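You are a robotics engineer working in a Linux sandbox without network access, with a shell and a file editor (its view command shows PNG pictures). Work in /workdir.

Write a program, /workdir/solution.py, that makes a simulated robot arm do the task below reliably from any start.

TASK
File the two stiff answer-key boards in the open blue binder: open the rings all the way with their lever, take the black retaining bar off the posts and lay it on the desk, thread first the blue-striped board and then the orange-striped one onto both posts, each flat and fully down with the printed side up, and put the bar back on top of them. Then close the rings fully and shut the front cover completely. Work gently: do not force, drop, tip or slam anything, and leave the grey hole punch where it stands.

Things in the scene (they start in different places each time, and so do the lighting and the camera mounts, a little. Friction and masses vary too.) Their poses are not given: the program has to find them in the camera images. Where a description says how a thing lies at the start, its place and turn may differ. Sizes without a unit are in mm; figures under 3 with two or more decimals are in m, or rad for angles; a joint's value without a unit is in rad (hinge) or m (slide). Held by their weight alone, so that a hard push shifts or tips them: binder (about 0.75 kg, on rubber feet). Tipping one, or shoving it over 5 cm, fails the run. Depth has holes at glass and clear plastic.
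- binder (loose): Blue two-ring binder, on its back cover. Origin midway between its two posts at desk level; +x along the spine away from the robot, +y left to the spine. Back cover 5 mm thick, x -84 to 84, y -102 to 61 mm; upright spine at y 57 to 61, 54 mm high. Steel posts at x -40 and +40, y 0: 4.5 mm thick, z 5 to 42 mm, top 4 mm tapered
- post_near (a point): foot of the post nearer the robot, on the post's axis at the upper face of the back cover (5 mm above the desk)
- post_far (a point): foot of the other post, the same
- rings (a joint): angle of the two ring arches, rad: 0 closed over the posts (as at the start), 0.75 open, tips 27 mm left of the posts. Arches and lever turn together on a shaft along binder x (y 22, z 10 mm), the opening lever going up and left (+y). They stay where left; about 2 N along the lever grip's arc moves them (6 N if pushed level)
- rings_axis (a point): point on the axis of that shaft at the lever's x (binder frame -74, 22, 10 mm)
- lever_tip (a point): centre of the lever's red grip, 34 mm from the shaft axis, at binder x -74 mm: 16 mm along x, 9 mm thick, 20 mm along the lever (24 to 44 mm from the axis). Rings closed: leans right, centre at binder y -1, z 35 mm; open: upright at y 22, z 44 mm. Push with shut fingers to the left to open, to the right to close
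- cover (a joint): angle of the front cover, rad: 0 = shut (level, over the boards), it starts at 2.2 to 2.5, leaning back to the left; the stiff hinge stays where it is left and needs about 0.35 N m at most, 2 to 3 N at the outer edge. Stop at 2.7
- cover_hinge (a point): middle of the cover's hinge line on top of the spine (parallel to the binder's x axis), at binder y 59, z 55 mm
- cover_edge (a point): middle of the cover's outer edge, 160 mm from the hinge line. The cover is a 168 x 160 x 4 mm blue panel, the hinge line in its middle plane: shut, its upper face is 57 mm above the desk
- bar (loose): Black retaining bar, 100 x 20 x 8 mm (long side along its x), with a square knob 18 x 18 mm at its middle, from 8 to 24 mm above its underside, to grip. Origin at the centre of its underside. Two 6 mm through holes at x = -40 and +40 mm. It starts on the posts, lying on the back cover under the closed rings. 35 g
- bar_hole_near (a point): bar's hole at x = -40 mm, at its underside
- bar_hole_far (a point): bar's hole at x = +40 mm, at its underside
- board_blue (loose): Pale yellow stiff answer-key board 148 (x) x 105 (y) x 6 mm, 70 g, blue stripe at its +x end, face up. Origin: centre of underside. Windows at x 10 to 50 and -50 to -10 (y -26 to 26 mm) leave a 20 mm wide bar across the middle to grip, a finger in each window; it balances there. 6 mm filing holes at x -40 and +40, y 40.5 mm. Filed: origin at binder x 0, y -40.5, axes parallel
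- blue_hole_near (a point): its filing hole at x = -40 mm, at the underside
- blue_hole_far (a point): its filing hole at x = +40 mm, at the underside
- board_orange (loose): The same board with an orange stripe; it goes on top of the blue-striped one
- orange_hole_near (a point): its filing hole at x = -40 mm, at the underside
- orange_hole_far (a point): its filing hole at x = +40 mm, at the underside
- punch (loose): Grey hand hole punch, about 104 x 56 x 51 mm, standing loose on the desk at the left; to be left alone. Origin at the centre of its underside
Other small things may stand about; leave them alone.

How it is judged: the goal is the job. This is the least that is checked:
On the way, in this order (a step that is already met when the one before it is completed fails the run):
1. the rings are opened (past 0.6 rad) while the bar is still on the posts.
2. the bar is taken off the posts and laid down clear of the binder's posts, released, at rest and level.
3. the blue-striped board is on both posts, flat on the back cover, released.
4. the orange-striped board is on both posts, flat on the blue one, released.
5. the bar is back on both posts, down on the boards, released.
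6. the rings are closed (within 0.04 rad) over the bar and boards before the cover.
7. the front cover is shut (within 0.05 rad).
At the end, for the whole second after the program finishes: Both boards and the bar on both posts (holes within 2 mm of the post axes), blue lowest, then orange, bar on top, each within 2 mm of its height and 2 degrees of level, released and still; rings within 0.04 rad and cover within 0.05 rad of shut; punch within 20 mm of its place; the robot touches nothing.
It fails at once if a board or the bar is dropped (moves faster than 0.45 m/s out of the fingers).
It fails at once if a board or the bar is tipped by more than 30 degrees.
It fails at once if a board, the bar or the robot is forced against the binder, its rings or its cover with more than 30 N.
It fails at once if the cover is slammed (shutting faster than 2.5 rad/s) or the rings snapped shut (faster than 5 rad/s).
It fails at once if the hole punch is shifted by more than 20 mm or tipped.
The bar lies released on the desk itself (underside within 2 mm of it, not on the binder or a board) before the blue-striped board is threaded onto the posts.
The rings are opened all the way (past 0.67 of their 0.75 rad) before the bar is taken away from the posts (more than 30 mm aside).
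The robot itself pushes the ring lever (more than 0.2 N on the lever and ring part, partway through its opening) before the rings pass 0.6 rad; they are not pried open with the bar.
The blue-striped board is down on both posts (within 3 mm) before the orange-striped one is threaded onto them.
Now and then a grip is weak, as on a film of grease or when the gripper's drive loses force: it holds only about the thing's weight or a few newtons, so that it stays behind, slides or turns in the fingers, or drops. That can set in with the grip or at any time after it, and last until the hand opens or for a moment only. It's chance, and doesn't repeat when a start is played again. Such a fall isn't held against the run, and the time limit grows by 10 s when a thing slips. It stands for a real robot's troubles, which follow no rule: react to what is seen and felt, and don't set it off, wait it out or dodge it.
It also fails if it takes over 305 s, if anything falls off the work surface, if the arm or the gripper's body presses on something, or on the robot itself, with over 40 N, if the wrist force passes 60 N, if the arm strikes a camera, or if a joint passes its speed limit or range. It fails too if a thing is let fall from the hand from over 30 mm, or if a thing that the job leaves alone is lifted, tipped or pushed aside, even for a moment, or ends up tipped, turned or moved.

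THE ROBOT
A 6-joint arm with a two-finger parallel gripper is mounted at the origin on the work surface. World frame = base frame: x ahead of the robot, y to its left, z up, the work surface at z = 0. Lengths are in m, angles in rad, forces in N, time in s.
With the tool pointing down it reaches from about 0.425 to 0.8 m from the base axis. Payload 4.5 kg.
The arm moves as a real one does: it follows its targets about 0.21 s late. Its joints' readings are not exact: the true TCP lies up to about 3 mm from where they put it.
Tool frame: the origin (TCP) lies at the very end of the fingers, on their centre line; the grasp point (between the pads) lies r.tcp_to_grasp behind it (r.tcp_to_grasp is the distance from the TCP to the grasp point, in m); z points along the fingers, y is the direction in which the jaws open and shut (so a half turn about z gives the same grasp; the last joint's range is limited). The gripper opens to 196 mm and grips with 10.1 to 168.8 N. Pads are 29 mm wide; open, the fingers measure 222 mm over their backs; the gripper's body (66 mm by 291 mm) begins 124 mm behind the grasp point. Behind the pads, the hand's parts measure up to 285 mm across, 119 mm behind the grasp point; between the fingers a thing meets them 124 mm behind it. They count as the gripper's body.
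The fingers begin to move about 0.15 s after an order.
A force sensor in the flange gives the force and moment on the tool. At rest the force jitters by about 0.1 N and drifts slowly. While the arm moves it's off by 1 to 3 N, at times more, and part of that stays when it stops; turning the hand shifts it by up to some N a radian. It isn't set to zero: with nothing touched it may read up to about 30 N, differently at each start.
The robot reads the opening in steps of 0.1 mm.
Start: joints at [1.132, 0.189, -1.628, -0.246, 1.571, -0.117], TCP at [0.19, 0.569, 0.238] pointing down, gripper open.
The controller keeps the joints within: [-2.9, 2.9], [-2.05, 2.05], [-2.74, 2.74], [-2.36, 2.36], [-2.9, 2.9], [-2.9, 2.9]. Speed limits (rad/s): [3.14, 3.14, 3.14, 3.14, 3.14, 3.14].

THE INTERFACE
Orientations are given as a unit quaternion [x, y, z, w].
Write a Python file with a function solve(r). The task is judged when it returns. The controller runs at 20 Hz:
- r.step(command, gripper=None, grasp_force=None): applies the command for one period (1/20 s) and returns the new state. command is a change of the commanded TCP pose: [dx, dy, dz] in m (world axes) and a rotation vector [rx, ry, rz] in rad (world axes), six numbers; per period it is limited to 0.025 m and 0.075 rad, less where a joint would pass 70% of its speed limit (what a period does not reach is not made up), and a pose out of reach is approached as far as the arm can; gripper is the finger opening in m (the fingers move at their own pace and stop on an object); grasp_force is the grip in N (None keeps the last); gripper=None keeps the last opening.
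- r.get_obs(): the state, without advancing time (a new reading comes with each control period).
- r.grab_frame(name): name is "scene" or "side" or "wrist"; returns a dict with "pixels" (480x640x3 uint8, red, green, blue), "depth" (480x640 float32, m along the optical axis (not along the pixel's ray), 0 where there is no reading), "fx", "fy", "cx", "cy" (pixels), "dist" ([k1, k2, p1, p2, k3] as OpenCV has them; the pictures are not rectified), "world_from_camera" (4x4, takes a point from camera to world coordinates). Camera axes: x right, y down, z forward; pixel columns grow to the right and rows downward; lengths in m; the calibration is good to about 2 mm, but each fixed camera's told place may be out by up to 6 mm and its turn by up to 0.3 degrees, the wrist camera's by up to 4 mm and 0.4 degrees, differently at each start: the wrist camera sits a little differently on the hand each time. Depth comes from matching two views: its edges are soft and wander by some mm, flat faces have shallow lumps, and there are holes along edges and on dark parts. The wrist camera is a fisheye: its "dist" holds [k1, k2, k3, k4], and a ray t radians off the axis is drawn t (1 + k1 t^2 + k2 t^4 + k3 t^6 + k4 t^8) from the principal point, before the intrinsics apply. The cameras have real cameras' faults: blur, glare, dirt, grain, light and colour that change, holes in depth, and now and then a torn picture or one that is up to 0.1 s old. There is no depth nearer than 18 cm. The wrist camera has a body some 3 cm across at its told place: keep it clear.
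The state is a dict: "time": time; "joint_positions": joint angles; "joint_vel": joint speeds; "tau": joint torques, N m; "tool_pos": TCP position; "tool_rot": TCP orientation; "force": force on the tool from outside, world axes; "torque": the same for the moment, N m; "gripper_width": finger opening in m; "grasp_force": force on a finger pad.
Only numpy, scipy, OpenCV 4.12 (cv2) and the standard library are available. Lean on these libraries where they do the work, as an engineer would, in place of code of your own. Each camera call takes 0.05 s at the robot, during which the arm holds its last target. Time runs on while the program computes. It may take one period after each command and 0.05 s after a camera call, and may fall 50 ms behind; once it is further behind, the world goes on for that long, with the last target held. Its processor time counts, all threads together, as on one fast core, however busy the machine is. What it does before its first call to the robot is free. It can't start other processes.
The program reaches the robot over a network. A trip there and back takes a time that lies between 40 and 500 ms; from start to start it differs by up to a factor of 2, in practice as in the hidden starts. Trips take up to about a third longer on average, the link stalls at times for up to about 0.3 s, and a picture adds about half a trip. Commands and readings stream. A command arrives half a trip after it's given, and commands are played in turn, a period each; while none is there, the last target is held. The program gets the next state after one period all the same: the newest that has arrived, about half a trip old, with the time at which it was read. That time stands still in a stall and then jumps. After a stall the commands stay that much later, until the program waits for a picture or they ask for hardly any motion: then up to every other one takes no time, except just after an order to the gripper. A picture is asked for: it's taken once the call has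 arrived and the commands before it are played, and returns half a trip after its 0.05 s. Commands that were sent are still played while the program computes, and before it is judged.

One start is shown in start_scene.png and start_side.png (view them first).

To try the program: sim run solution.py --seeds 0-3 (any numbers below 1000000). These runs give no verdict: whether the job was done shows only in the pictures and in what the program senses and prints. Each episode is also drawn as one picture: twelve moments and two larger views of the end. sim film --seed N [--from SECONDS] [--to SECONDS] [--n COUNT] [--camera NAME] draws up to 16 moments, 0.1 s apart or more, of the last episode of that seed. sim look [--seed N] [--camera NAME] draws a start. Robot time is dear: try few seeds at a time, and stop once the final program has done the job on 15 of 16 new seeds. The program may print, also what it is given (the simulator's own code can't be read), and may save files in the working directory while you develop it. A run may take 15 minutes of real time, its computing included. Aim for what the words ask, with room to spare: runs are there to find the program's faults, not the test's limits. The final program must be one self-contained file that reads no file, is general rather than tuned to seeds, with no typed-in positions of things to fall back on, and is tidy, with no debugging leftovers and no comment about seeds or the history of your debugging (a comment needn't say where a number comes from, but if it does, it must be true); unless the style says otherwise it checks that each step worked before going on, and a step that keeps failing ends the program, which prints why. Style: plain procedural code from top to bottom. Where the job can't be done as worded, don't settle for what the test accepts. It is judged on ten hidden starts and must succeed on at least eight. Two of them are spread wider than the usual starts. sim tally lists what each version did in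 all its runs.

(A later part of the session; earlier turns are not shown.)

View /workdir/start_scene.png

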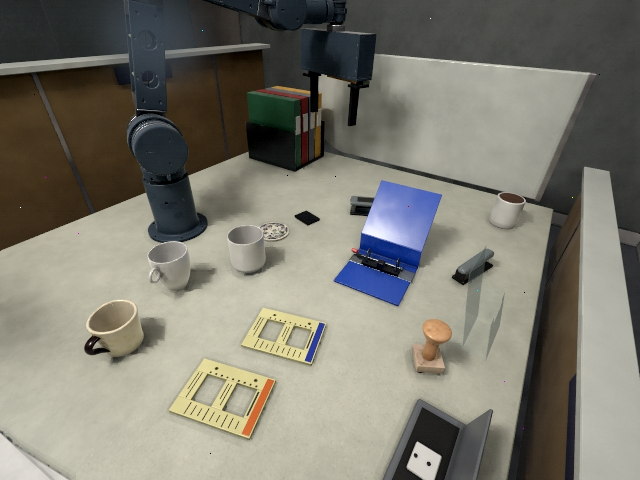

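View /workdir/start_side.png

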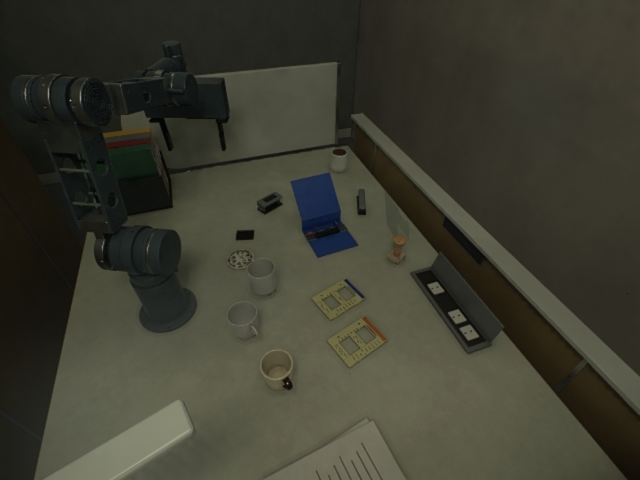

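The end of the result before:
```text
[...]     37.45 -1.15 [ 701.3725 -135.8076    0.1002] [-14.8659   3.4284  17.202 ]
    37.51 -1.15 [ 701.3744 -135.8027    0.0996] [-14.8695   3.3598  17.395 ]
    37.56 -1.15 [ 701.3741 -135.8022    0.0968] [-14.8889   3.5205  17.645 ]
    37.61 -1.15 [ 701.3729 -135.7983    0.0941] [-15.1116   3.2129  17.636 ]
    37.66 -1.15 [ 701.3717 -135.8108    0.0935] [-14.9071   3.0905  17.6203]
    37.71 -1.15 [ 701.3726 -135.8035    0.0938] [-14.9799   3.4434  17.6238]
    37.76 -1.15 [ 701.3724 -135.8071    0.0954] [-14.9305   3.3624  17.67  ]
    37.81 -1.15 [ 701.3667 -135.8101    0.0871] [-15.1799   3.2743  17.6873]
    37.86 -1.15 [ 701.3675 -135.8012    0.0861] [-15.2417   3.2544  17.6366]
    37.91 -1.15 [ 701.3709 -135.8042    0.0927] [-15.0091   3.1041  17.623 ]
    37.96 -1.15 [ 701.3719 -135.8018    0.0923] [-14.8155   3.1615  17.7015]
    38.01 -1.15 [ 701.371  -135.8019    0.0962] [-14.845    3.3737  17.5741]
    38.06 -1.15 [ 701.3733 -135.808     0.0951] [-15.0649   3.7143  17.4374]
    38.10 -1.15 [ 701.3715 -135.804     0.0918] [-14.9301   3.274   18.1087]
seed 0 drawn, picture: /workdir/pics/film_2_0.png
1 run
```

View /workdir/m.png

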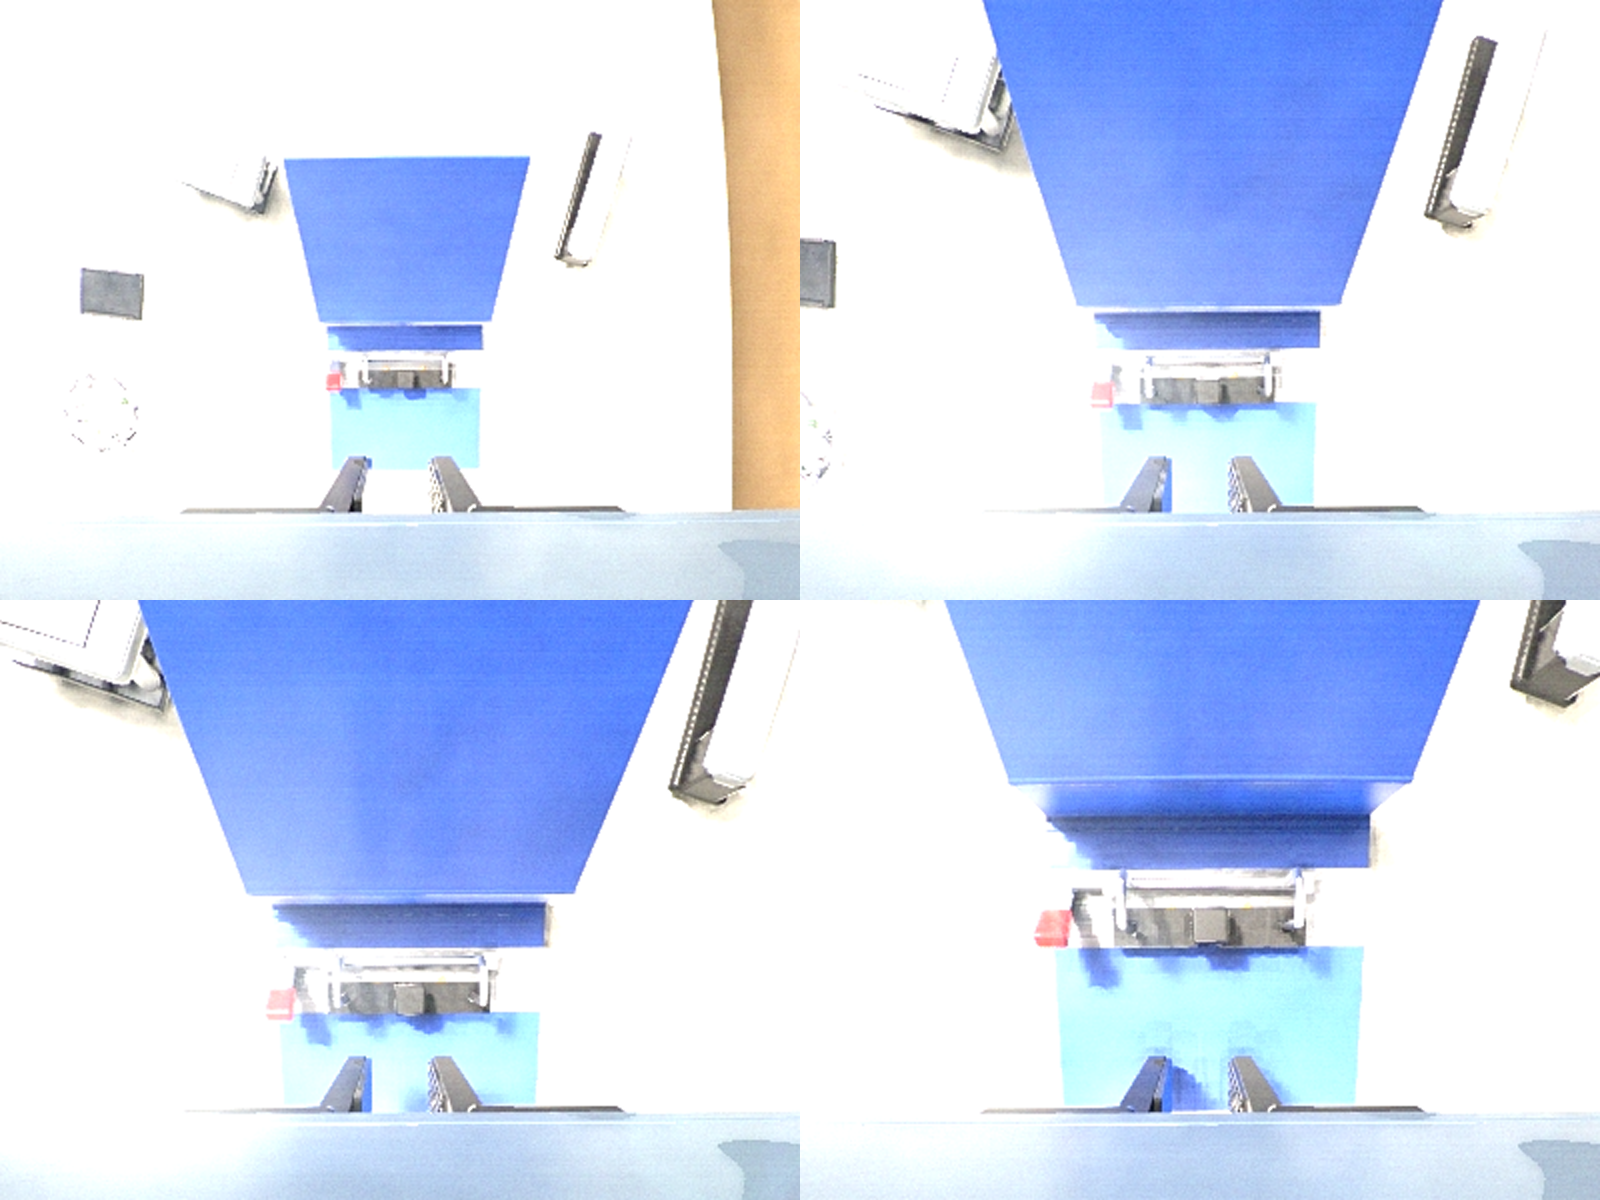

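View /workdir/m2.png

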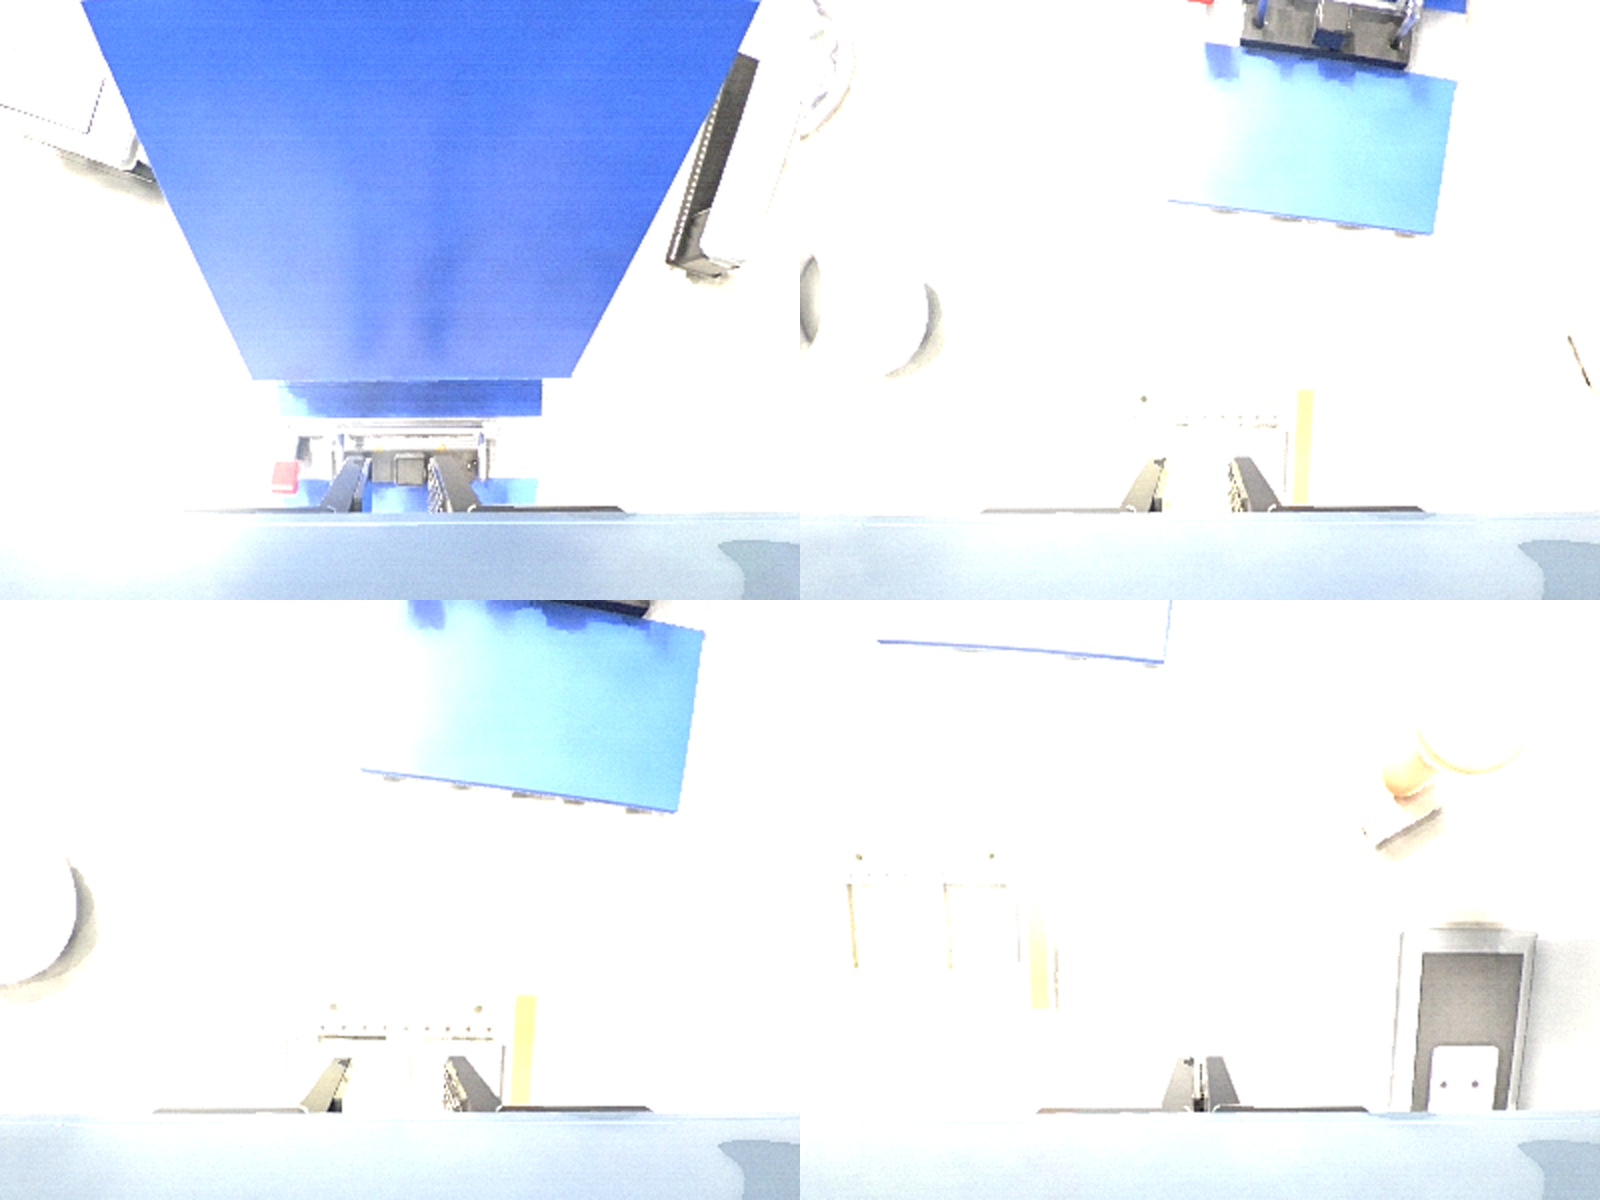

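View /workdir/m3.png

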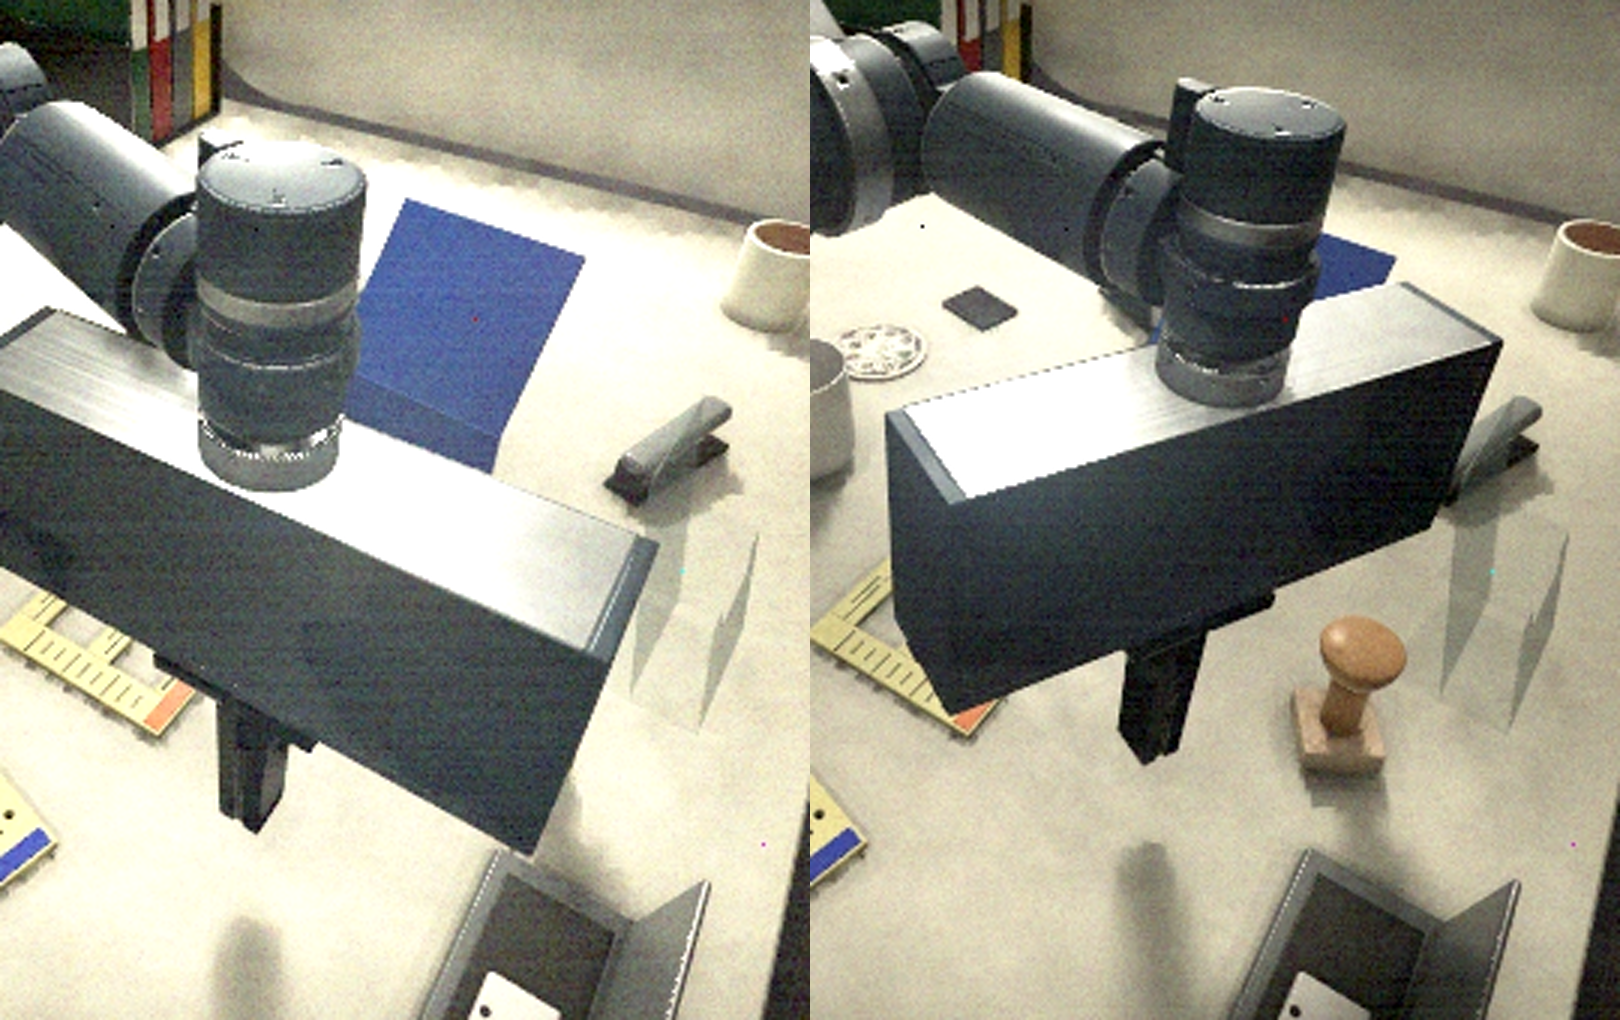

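```bash
cd /workdir; for s in 1 2 3 4 5 6 7 8 9; do sim look --seed $s --camera wrist; done >/dev/null; cat > a1.py <<'E'
import pickle,numpy as np,cv2
im=[cv2.resize(cv2.imread(f'pics/look_{i}.png'),None,fx=.7,fy=.7) for i in range(6,15)]
cv2.imwrite('m.png',np.vstack([np.hstack(im[i:i+3]) for i in (0,3,6)]))
L,F=pickle.load(open('d/p1.pkl','rb'))
out=[]
for n in ['b06','b02','o07','o02']:
    f=F[n][0];T=f['world_from_camera'];u,v=np.meshgrid(np.arange(640),np.arange(480));d=f['depth']
    K=np.array([[f['fx'],0,f['cx']],[0,f['fy'],f['cy']],[0,0,1]])
    xy=cv2.fisheye.undistortPoints(np.stack([u,v],-1).reshape(-1,1,2).astype('f8'),K,f['dist']).reshape(480,640,2)
    P=np.dstack([xy*d[...,None],d])@T[:3,:3].T+T[:3,3]
    im=cv2.applyColorMap(np.clip((P[...,2]+.01)/(.06 if n[0]=='b' else .025)*255,0,255).astype('u1'),cv2.COLORMAP_TURBO);im[d==0]=0;out.append(cv2.resize(im[100:300,190:450],None,fx=3,fy=3,interpolation=0))
    print(n,f['pixels'].mean(),np.median(f['pixels']))
cv2.imwrite('m2.png',np.vstack([np.hstack(out[:2]),np.hstack(out[2:])]))
E
python3 a1.py
```

View /workdir/m.png

View /workdir/m2.png

```text
b06 212.90699869791666 223.0
b02 216.82781901041668 233.0
o07 228.71135850694444 255.0
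o02 229.55384440104166 255.0
```

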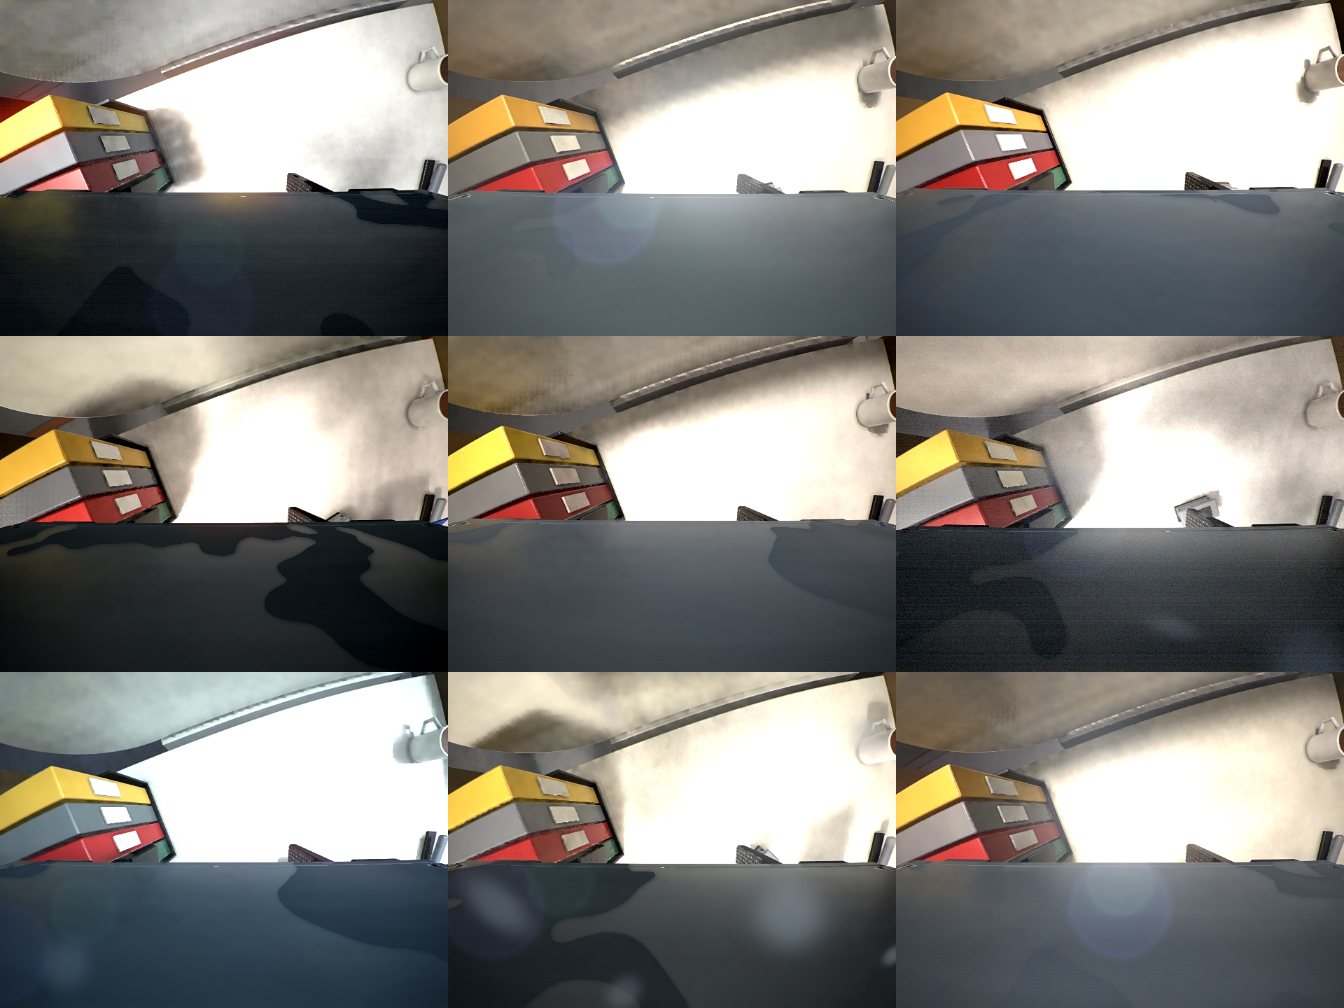

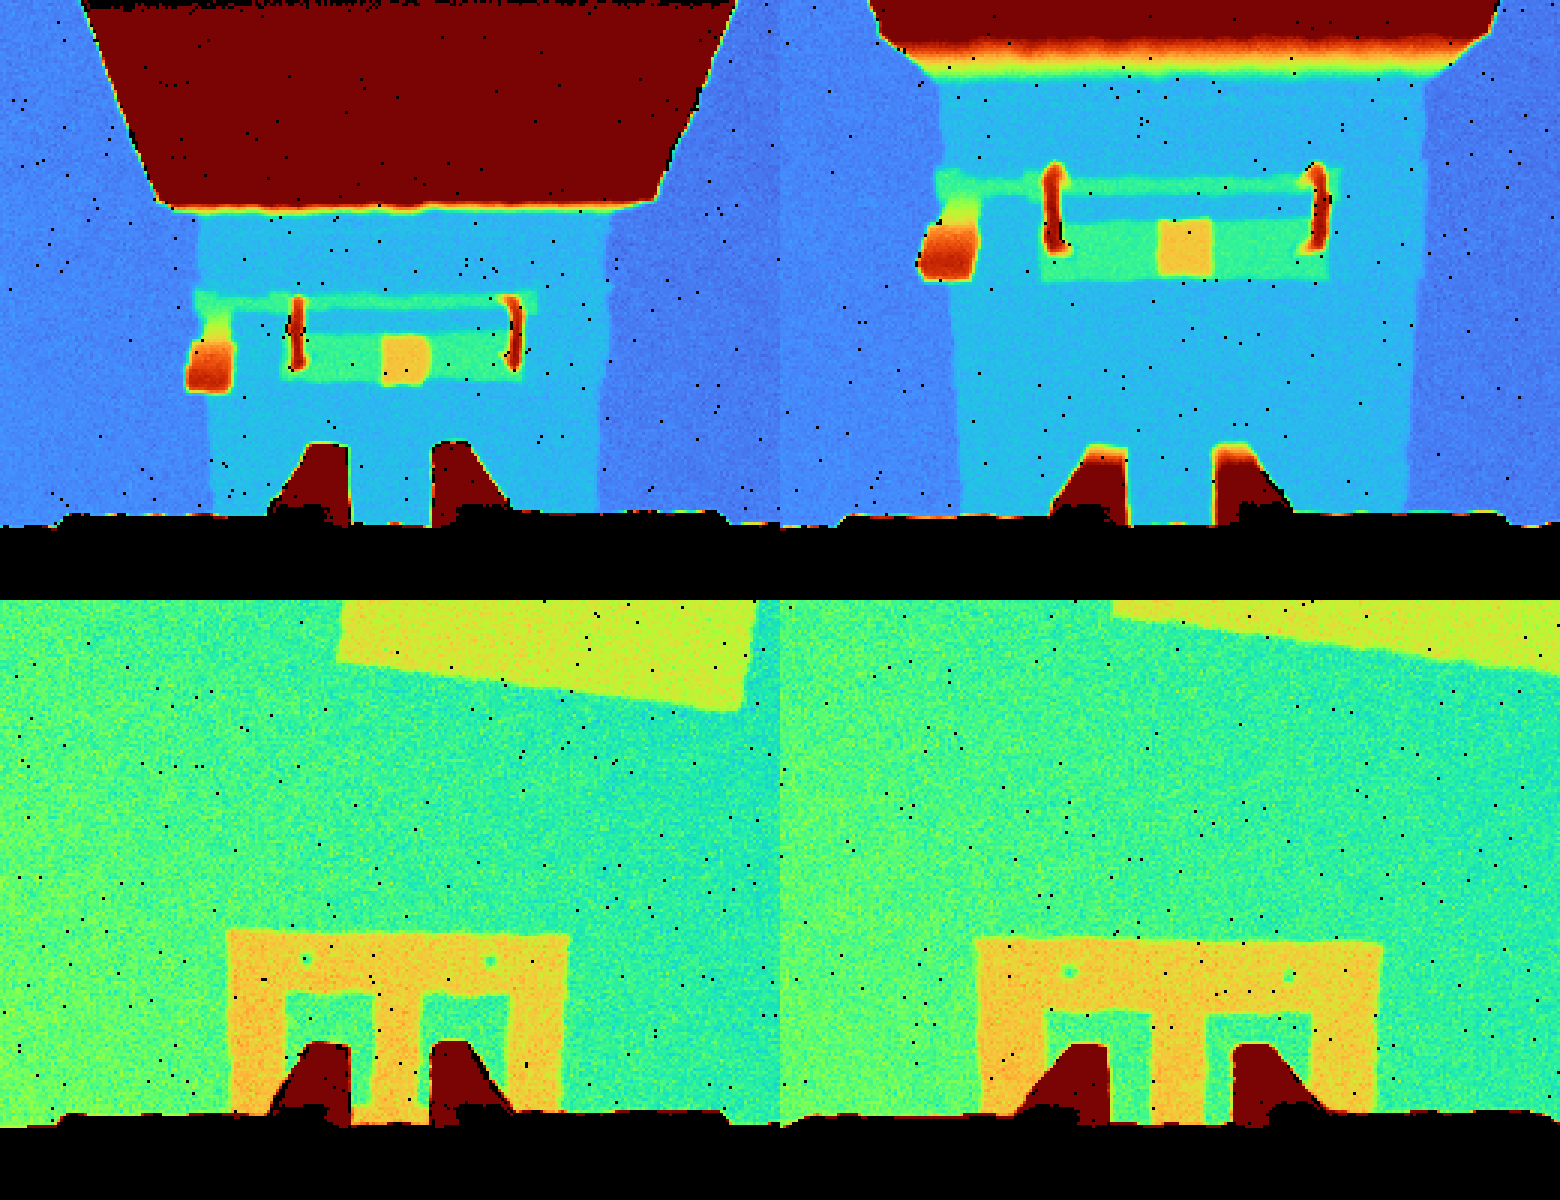

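```bash
cd /workdir; cat > a2.py <<'E'
import pickle,numpy as np,cv2
from scipy.spatial.transform import Rotation as R
np.set_printoptions(precision=2,suppress=True,linewidth=220)
L,F=pickle.load(open('d/p1.pkl','rb'))
def cloud(f):
    u,v=np.meshgrid(np.arange(640),np.arange(480));d=f['depth']
    K=np.array([[f['fx'],0,f['cx']],[0,f['fy'],f['cy']],[0,0,1]])
    xy=cv2.fisheye.undistortPoints(np.stack([u,v],-1).reshape(-1,1,2).astype('f8'),K,f['dist']).reshape(480,640,2)
    return np.dstack([xy*d[...,None],d])
out=[]
for n in ['b28','b12','b06','b02','b02b','o07','o02','fingw','fingw2']:
    f,o=F[n];T=f['world_from_camera'];d=f['depth'];P=cloud(f)@T[:3,:3].T+T[:3,3]
    m=(d>0)&(abs(P[...,2]-.003)<.008)
    for k in range(6):
        A=np.c_[P[m][:,:2]-T[:2,3],np.ones(m.sum())];c=np.linalg.lstsq(A,P[m][:,2],rcond=None)[0]
        res=P[...,2]-(P[...,:2]-T[:2,3])@c[:2]-c[2];m=(d>0)&(abs(res)<.002)
    Tt=np.eye(4);Tt[:3,:3]=R.from_quat(o['tool_rot']).as_matrix();Tt[:3,3]=o['tool_pos']
    print(n,c*1e3,res[m].std()*1e3,(np.linalg.inv(Tt)@T)[:3,3]*1e3)
    im=cv2.applyColorMap(np.clip((res+.003)/.006*255,0,255).astype('u1'),cv2.COLORMAP_TURBO);im[d==0]=0;out.append(im[:290])
cv2.imwrite('m2.png',np.vstack([np.hstack(out[i:i+2]) for i in (0,2,5,7)]))
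a,b=F['b02'][0]['depth'],F['b02b'][0]['depth']
cv2.imwrite('m.png',cv2.resize(np.clip((a-b)[100:300,190:450]/.006*128+128,0,255).astype('u1'),None,fx=4,fy=4,interpolation=0))
print(a[184,310:332]*1e3);print(b[184,310:332]*1e3);print(a[220,228:248]*1e3)
print(F['o02'][0]['depth'][243:262,280:304]*1e3)
E
python3 a2.py
```

View /workdir/m.png

View /workdir/m2.png

View /workdir/pics/film_2_0.png

```text
b28 [-4.53 -3.02 -0.49] 0.8802108290662454 [  66.24    1.64 -244.65]
b12 [-4.54 -2.98 -0.39] 0.7788565160444704 [  66.22    1.67 -244.71]
b06 [-4.55 -3.02 -0.35] 0.7394565512430322 [  66.22    1.67 -244.73]
b02 [-4.79 -3.13 -0.34] 0.7190140356194171 [  66.25    1.66 -244.67]
b02b [-4.8  -3.12 -0.33] 0.7185934695639402 [  66.22    1.66 -244.64]
o07 [-5.86 -4.1  -0.28] 0.7452800221872056 [  66.26    1.67 -244.65]
o02 [-5.85 -4.1  -0.27] 0.7139178113291075 [  66.21    1.67 -244.73]
fingw [-5.97 -4.21 -0.6 ] 0.734442360735652 [  66.22    1.66 -244.64]
fingw2 [-2.25 -8.97 -0.64] 0.7262339220821615 [  66.22    1.66 -244.65]
[246.1  245.19 245.64 246.12 244.1  239.6  232.91 230.75 229.83 230.17 229.69 229.81 230.25 229.32 230.13 230.56 231.14 230.68 230.7  229.68 230.51 229.12]
[245.57 245.19 245.15 245.03 245.68 242.92 233.71 230.55 230.65 229.29 229.28 230.34 230.41 230.41 230.27 229.39 229.84 231.22 231.1  230.01 229.47 231.06]
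[265.17 266.95 264.28 265.71 263.48 265.01 264.13 265.27 265.85 265.7  265.82 265.49 264.85 264.03 264.61 266.33 265.45 265.56 263.67 262.9 ]
[[268.98 269.96 271.12 269.54 271.23 269.86 268.27 269.31 269.8  269.38 268.25 270.59 269.84 270.23 270.58 269.6  271.1  270.66 269.9  270.34 270.37 269.93 270.08 270.25]
 [268.99 268.94 270.35 270.44 268.95 270.87 271.14 269.05 270.44 270.28 270.7  270.08 269.5  270.04 269.78 270.77 269.56 271.66 270.53 269.23 270.55 269.66 269.73 269.97]
 [270.37 270.27 269.59 269.61 270.25 269.41 271.29 271.11 270.56 269.86 269.93 271.07 270.13 270.74 270.73 269.59 270.88 271.31 270.54 270.66 269.29 270.42 270.05 271.28]
 [270.16 269.19 270.14 270.29 269.44 271.17 269.4  271.2  270.89 270.9  270.13 270.65 269.59 270.56 270.64 268.96 268.82 271.5  270.02 272.05 269.75 271.17 269.62 270.56]
 [269.63 269.92 270.03 271.18 270.45 270.02 269.57 267.42 266.48 267.22 265.74 265.67 265.66 265.34 264.79 265.64 268.72 271.03 270.97 269.48 270.81 271.28 271.57 270.73]
 [271.9  271.72 270.83 271.21 271.64 270.05 266.73 255.37 250.19 249.49 250.09 250.64 251.06 250.69 251.32 251.63 260.59 262.41 265.91 268.85 270.15 271.33 271.87 270.89]
 [270.93 271.59 271.06 270.46 269.98 265.91 254.31 244.86 243.54 243.65 241.57 240.99 243.39 243.37 244.29 246.19 246.92 249.64 252.42 265.73 270.58 271.53 272.27 271.21]
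 [271.25 272.61 270.35 269.85 264.52 251.56 241.57 239.51 239.09 238.25 237.34 239.83 238.45 238.3  240.61 242.77 243.01 242.92 250.04 264.72 270.85 271.2  270.89 271.75]
 [271.63 270.2  270.73 267.11 248.73 237.18 233.97 233.93 235.   235.79 233.82 232.9  234.33 235.58 236.89 237.38 239.1  242.51 249.94 267.71 270.94 271.34 272.25 273.09]
 [270.63 272.49 267.62 256.22 239.17 232.32 228.29 229.16 230.92 230.17 229.43 229.29 231.35 231.31 233.98 233.16 235.87 240.77 252.37 266.08 270.48 271.75 272.96 270.38]
 [271.95 269.46   0.   235.19 227.06 224.6  225.21 226.51 226.08 226.18 226.75 225.25 226.09 228.07 229.95 230.82 232.15 239.61 251.24 267.09 272.36 272.46 272.36 271.75]
 [272.21 263.57 236.32 222.56 219.3  220.5  221.11 222.15 222.26 221.43 222.19 222.9  222.92 223.91 224.35 227.1  231.72 237.14 249.64 265.47 272.2  272.92 272.81 273.  ]
 [266.53 244.28 222.86 217.1  217.09 217.67 218.68 220.08 219.32 217.27 218.2  218.17 218.85 221.65 221.23 223.48 226.67 234.85 248.11 264.27 271.4  273.11 273.02 273.34]
 [242.95 220.12 214.36 213.05 213.33 214.8  214.61 214.53 214.31 214.02 214.34 214.97 217.83 216.17 218.08 220.28 226.81 233.46 244.67 260.61 269.58 273.42 272.44 272.25]
 [218.11 210.2  209.65 209.11 209.04 210.61 210.59 211.42 212.48 211.68 210.48 212.92 214.45 214.55 214.49 217.95 225.01 233.96 244.91 258.77 269.86 273.57 273.02 272.45]
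 [207.46 206.42 206.72 205.41 205.38 207.83 209.85 207.44 207.77 208.85 208.93 208.66 211.37 210.55 212.06 217.52 223.67 232.95 242.64 258.45 270.39 274.11 272.14 273.72]
 [203.33 203.29 203.27 202.77 204.29 204.54 204.08 204.15 203.   205.2  206.3  206.97 206.87 208.3  209.98 215.3  225.35 235.01 243.65 258.8  270.67 273.94 273.02 271.56]
 [199.22 198.85 200.07 200.89 200.53 200.04 201.12 200.95 201.18 201.94 201.97 203.9  203.24 204.99 208.89 215.82 226.09 235.02 244.89 258.54 270.85 274.12 273.64 272.98]
 [196.04 196.9  196.84 197.01 198.13 197.83 198.35 197.24 198.07 198.55 199.72 200.85 200.45 201.91   0.   216.47 224.19 234.55 244.88 260.42 271.16 273.2  273.98 273.51]]
```

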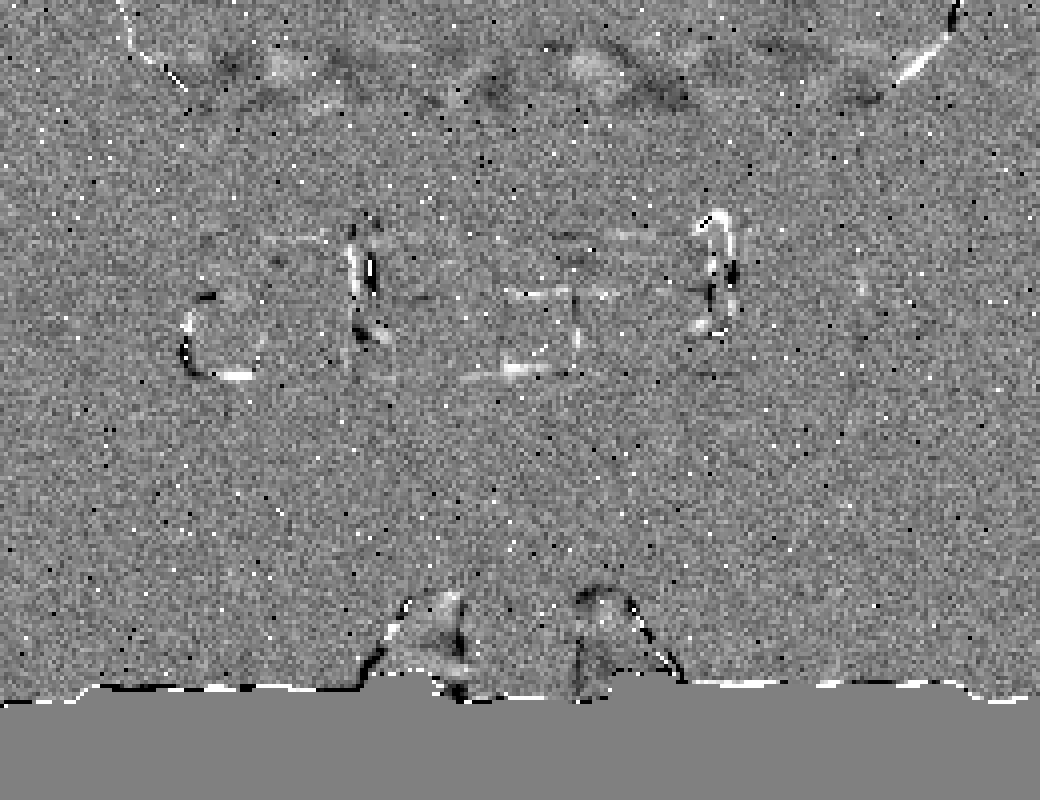

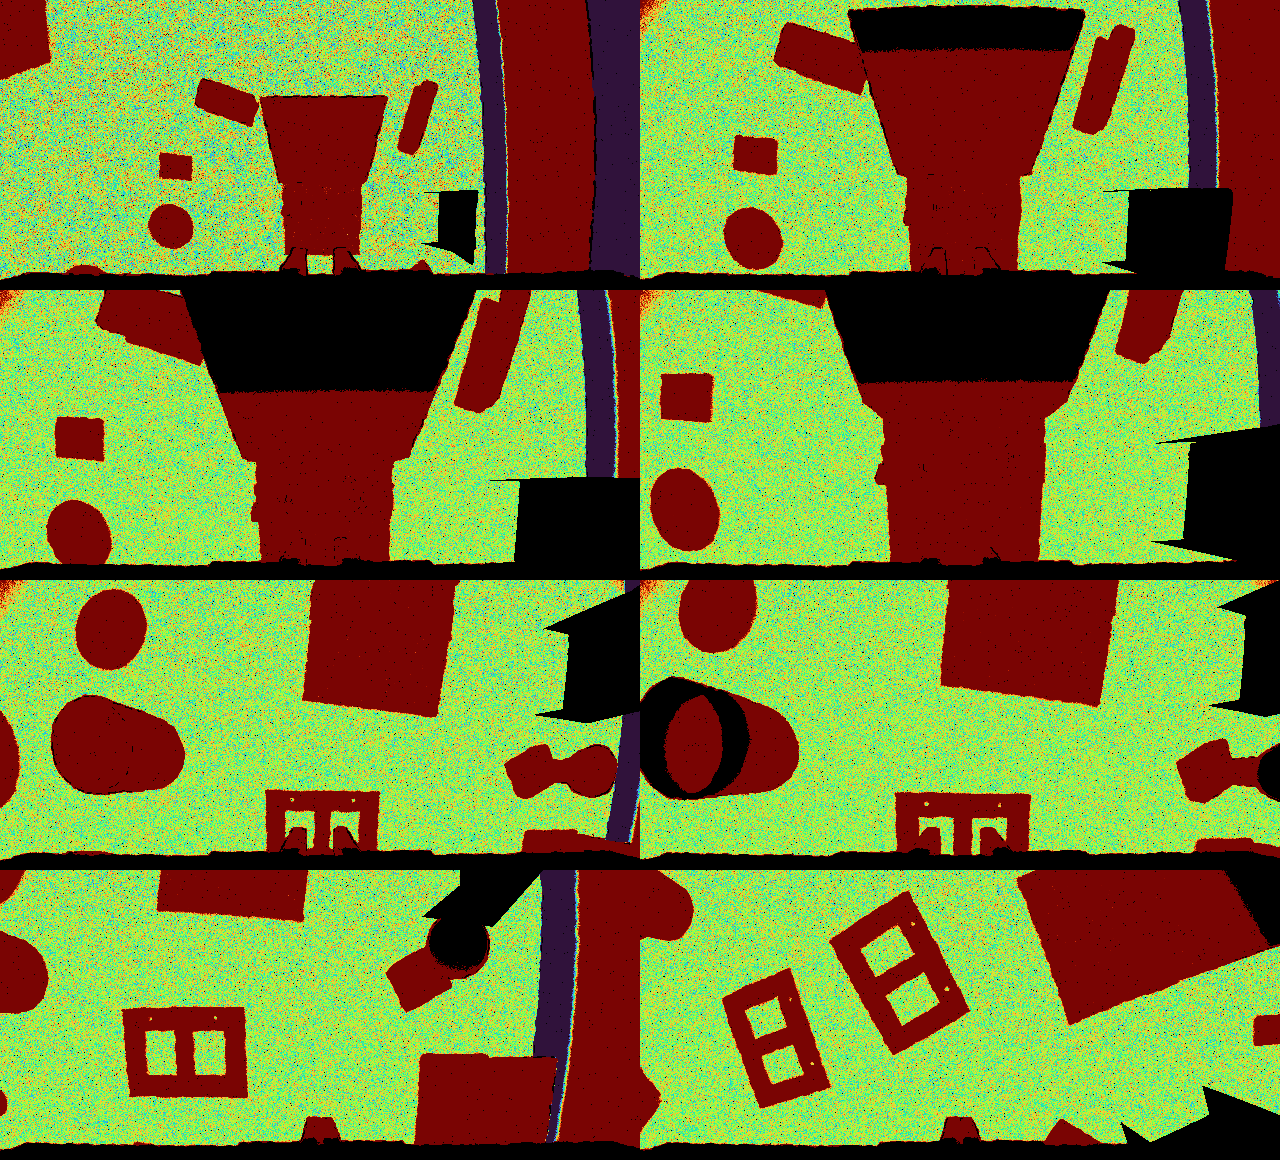

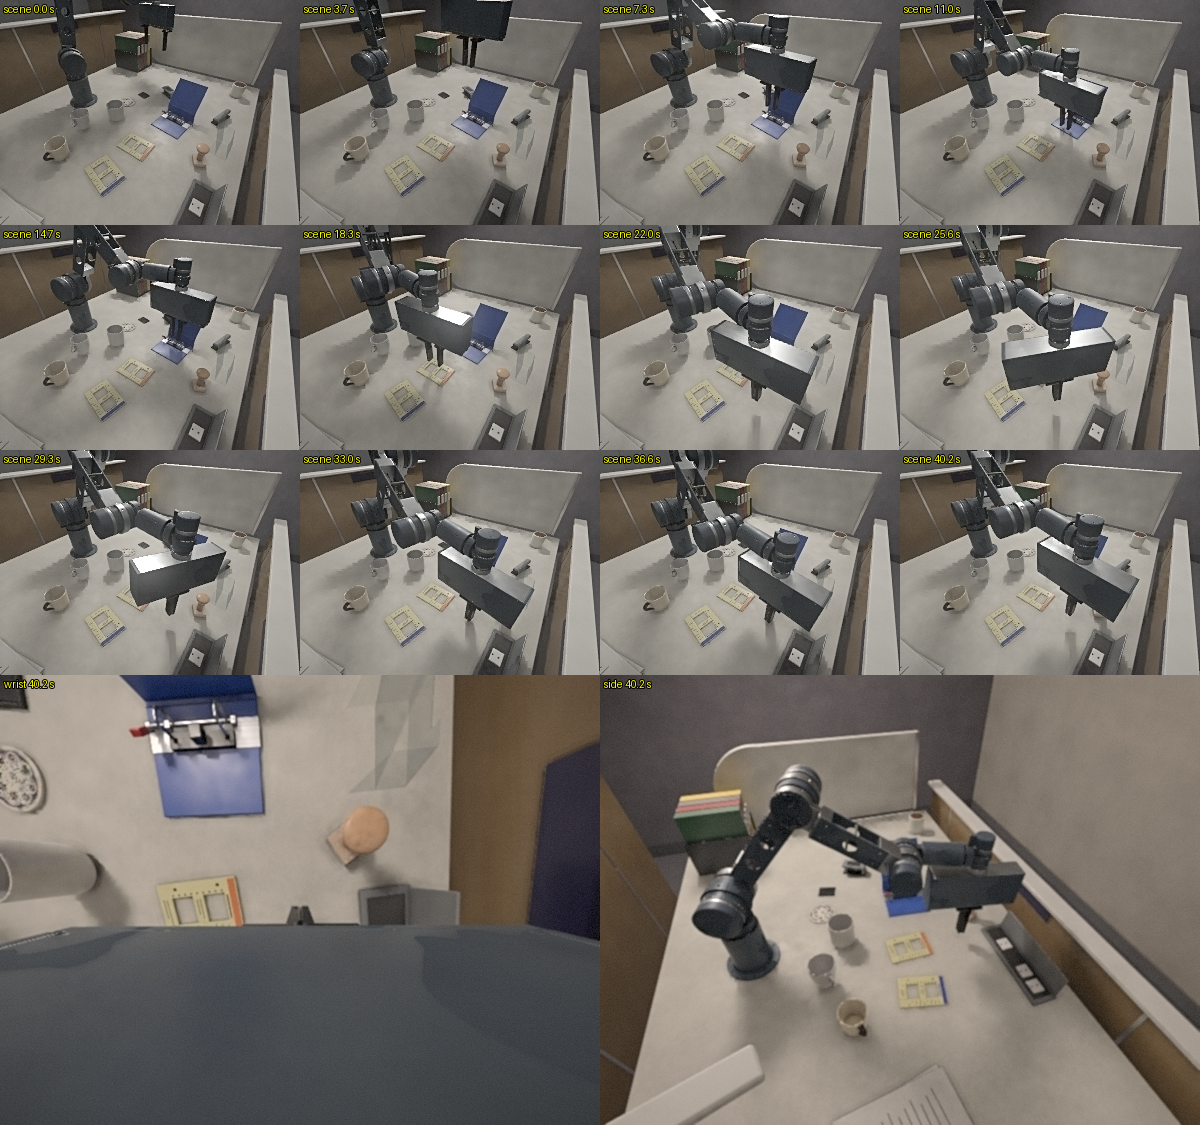

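```bash
cd /workdir; mkdir -p s; cat > p2.py <<'E'
import numpy as np, pickle, time
def solve(r):
    F={}
    for n,c in [('scene','scene'),('side','side'),('w0','wrist'),('w1','wrist')]:
        F[n]=r.grab_frame(c)
    o=r.get_obs(); n='s/%.4f.pkl'%abs(o['force'][0]);print(n,o['time'])
    pickle.dump((o,F),open(n,'wb'))
E
sim run p2.py --seeds 0-19 | grep -A0 "s/" | tr '\n' ' '
cat > a3.py <<'E'
import pickle,numpy as np,cv2,glob
from scipy.spatial.transform import Rotation as R
np.set_printoptions(precision=1,suppress=True,linewidth=220)
L,F=pickle.load(open('d/p1.pkl','rb'))
def cloud(f):
    u,v=np.meshgrid(np.arange(640),np.arange(480));d=f['depth']
    K=np.array([[f['fx'],0,f['cx']],[0,f['fy'],f['cy']],[0,0,1]])
    xy=cv2.fisheye.undistortPoints(np.stack([u,v],-1).reshape(-1,1,2).astype('f8'),K,f['dist']).reshape(480,640,2)
    return np.dstack([xy*d[...,None],d])
o0,F0=pickle.load(open('d/p0.pkl','rb'))
rows=[]
for f,o in [F['b28'],F['fingw'],(F0['wrist'],o0)]:
    Tt=np.eye(4);Tt[:3,:3]=R.from_quat(o['tool_rot']).as_matrix();Tt[:3,3]=o['tool_pos']
    T=np.linalg.inv(Tt)@f['world_from_camera'];P=(cloud(f)@T[:3,:3].T+T[:3,3])[f['depth']>0]*1e3
    P=P[(P[:,2]<8)&(abs(P[:,1])<130)&(abs(P[:,0])<30)]
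    im=np.full((380,1600,3),255,'u1')
    for p in P:
        cv2.circle(im,(int(p[1]*4.5+600),int(p[2]*4.5+330)),1,(0,0,0));cv2.circle(im,(int(p[0]*4.5+1400),int(p[2]*4.5+330)),1,(255,0,0) if p[1]>0 else (0,0,255))
    for x in (-14.5,0,14.5): cv2.line(im,(int(x*4.5+1400),0),(int(x*4.5+1400),380),(0,200,0))
    for y in (-1,1): y=y*o['gripper_width']*500;cv2.line(im,(int(y*4.5+600),0),(int(y*4.5+600),380),(0,200,0))
    cv2.line(im,(0,330),(1600,330),(0,200,0));rows.append(im)
cv2.imwrite('m.png',np.vstack(rows))
E
python3 a3.py
```

View /workdir/m.png

```text
    s/4.6910.pkl 1.1417 --     s/1.2028.pkl 1.5083 --     s/0.3624.pkl 1.1583 --     s/4.0080.pkl 1.4333 --     s/10.2490.pkl 1.2 --     s/1.9421.pkl 1.8417 --     s/4.2812.pkl 1.325 --     s/2.8119.pkl 1.3833 --     s/0.1721.pkl 1.0917 --     s/4.6588.pkl 1.1 --     s/2.9510.pkl 1.6 --     s/6.7823.pkl 1.2083 --     s/3.7187.pkl 1.1667 --     s/2.5089.pkl 1.05 --     s/5.8698.pkl 1.175 --     s/1.8535.pkl 1.7583 --     s/5.1883.pkl 1.0917 --     s/11.2671.pkl 1.1 --     s/5.0168.pkl 1.5 --     s/4.0303.pkl 1.275
```

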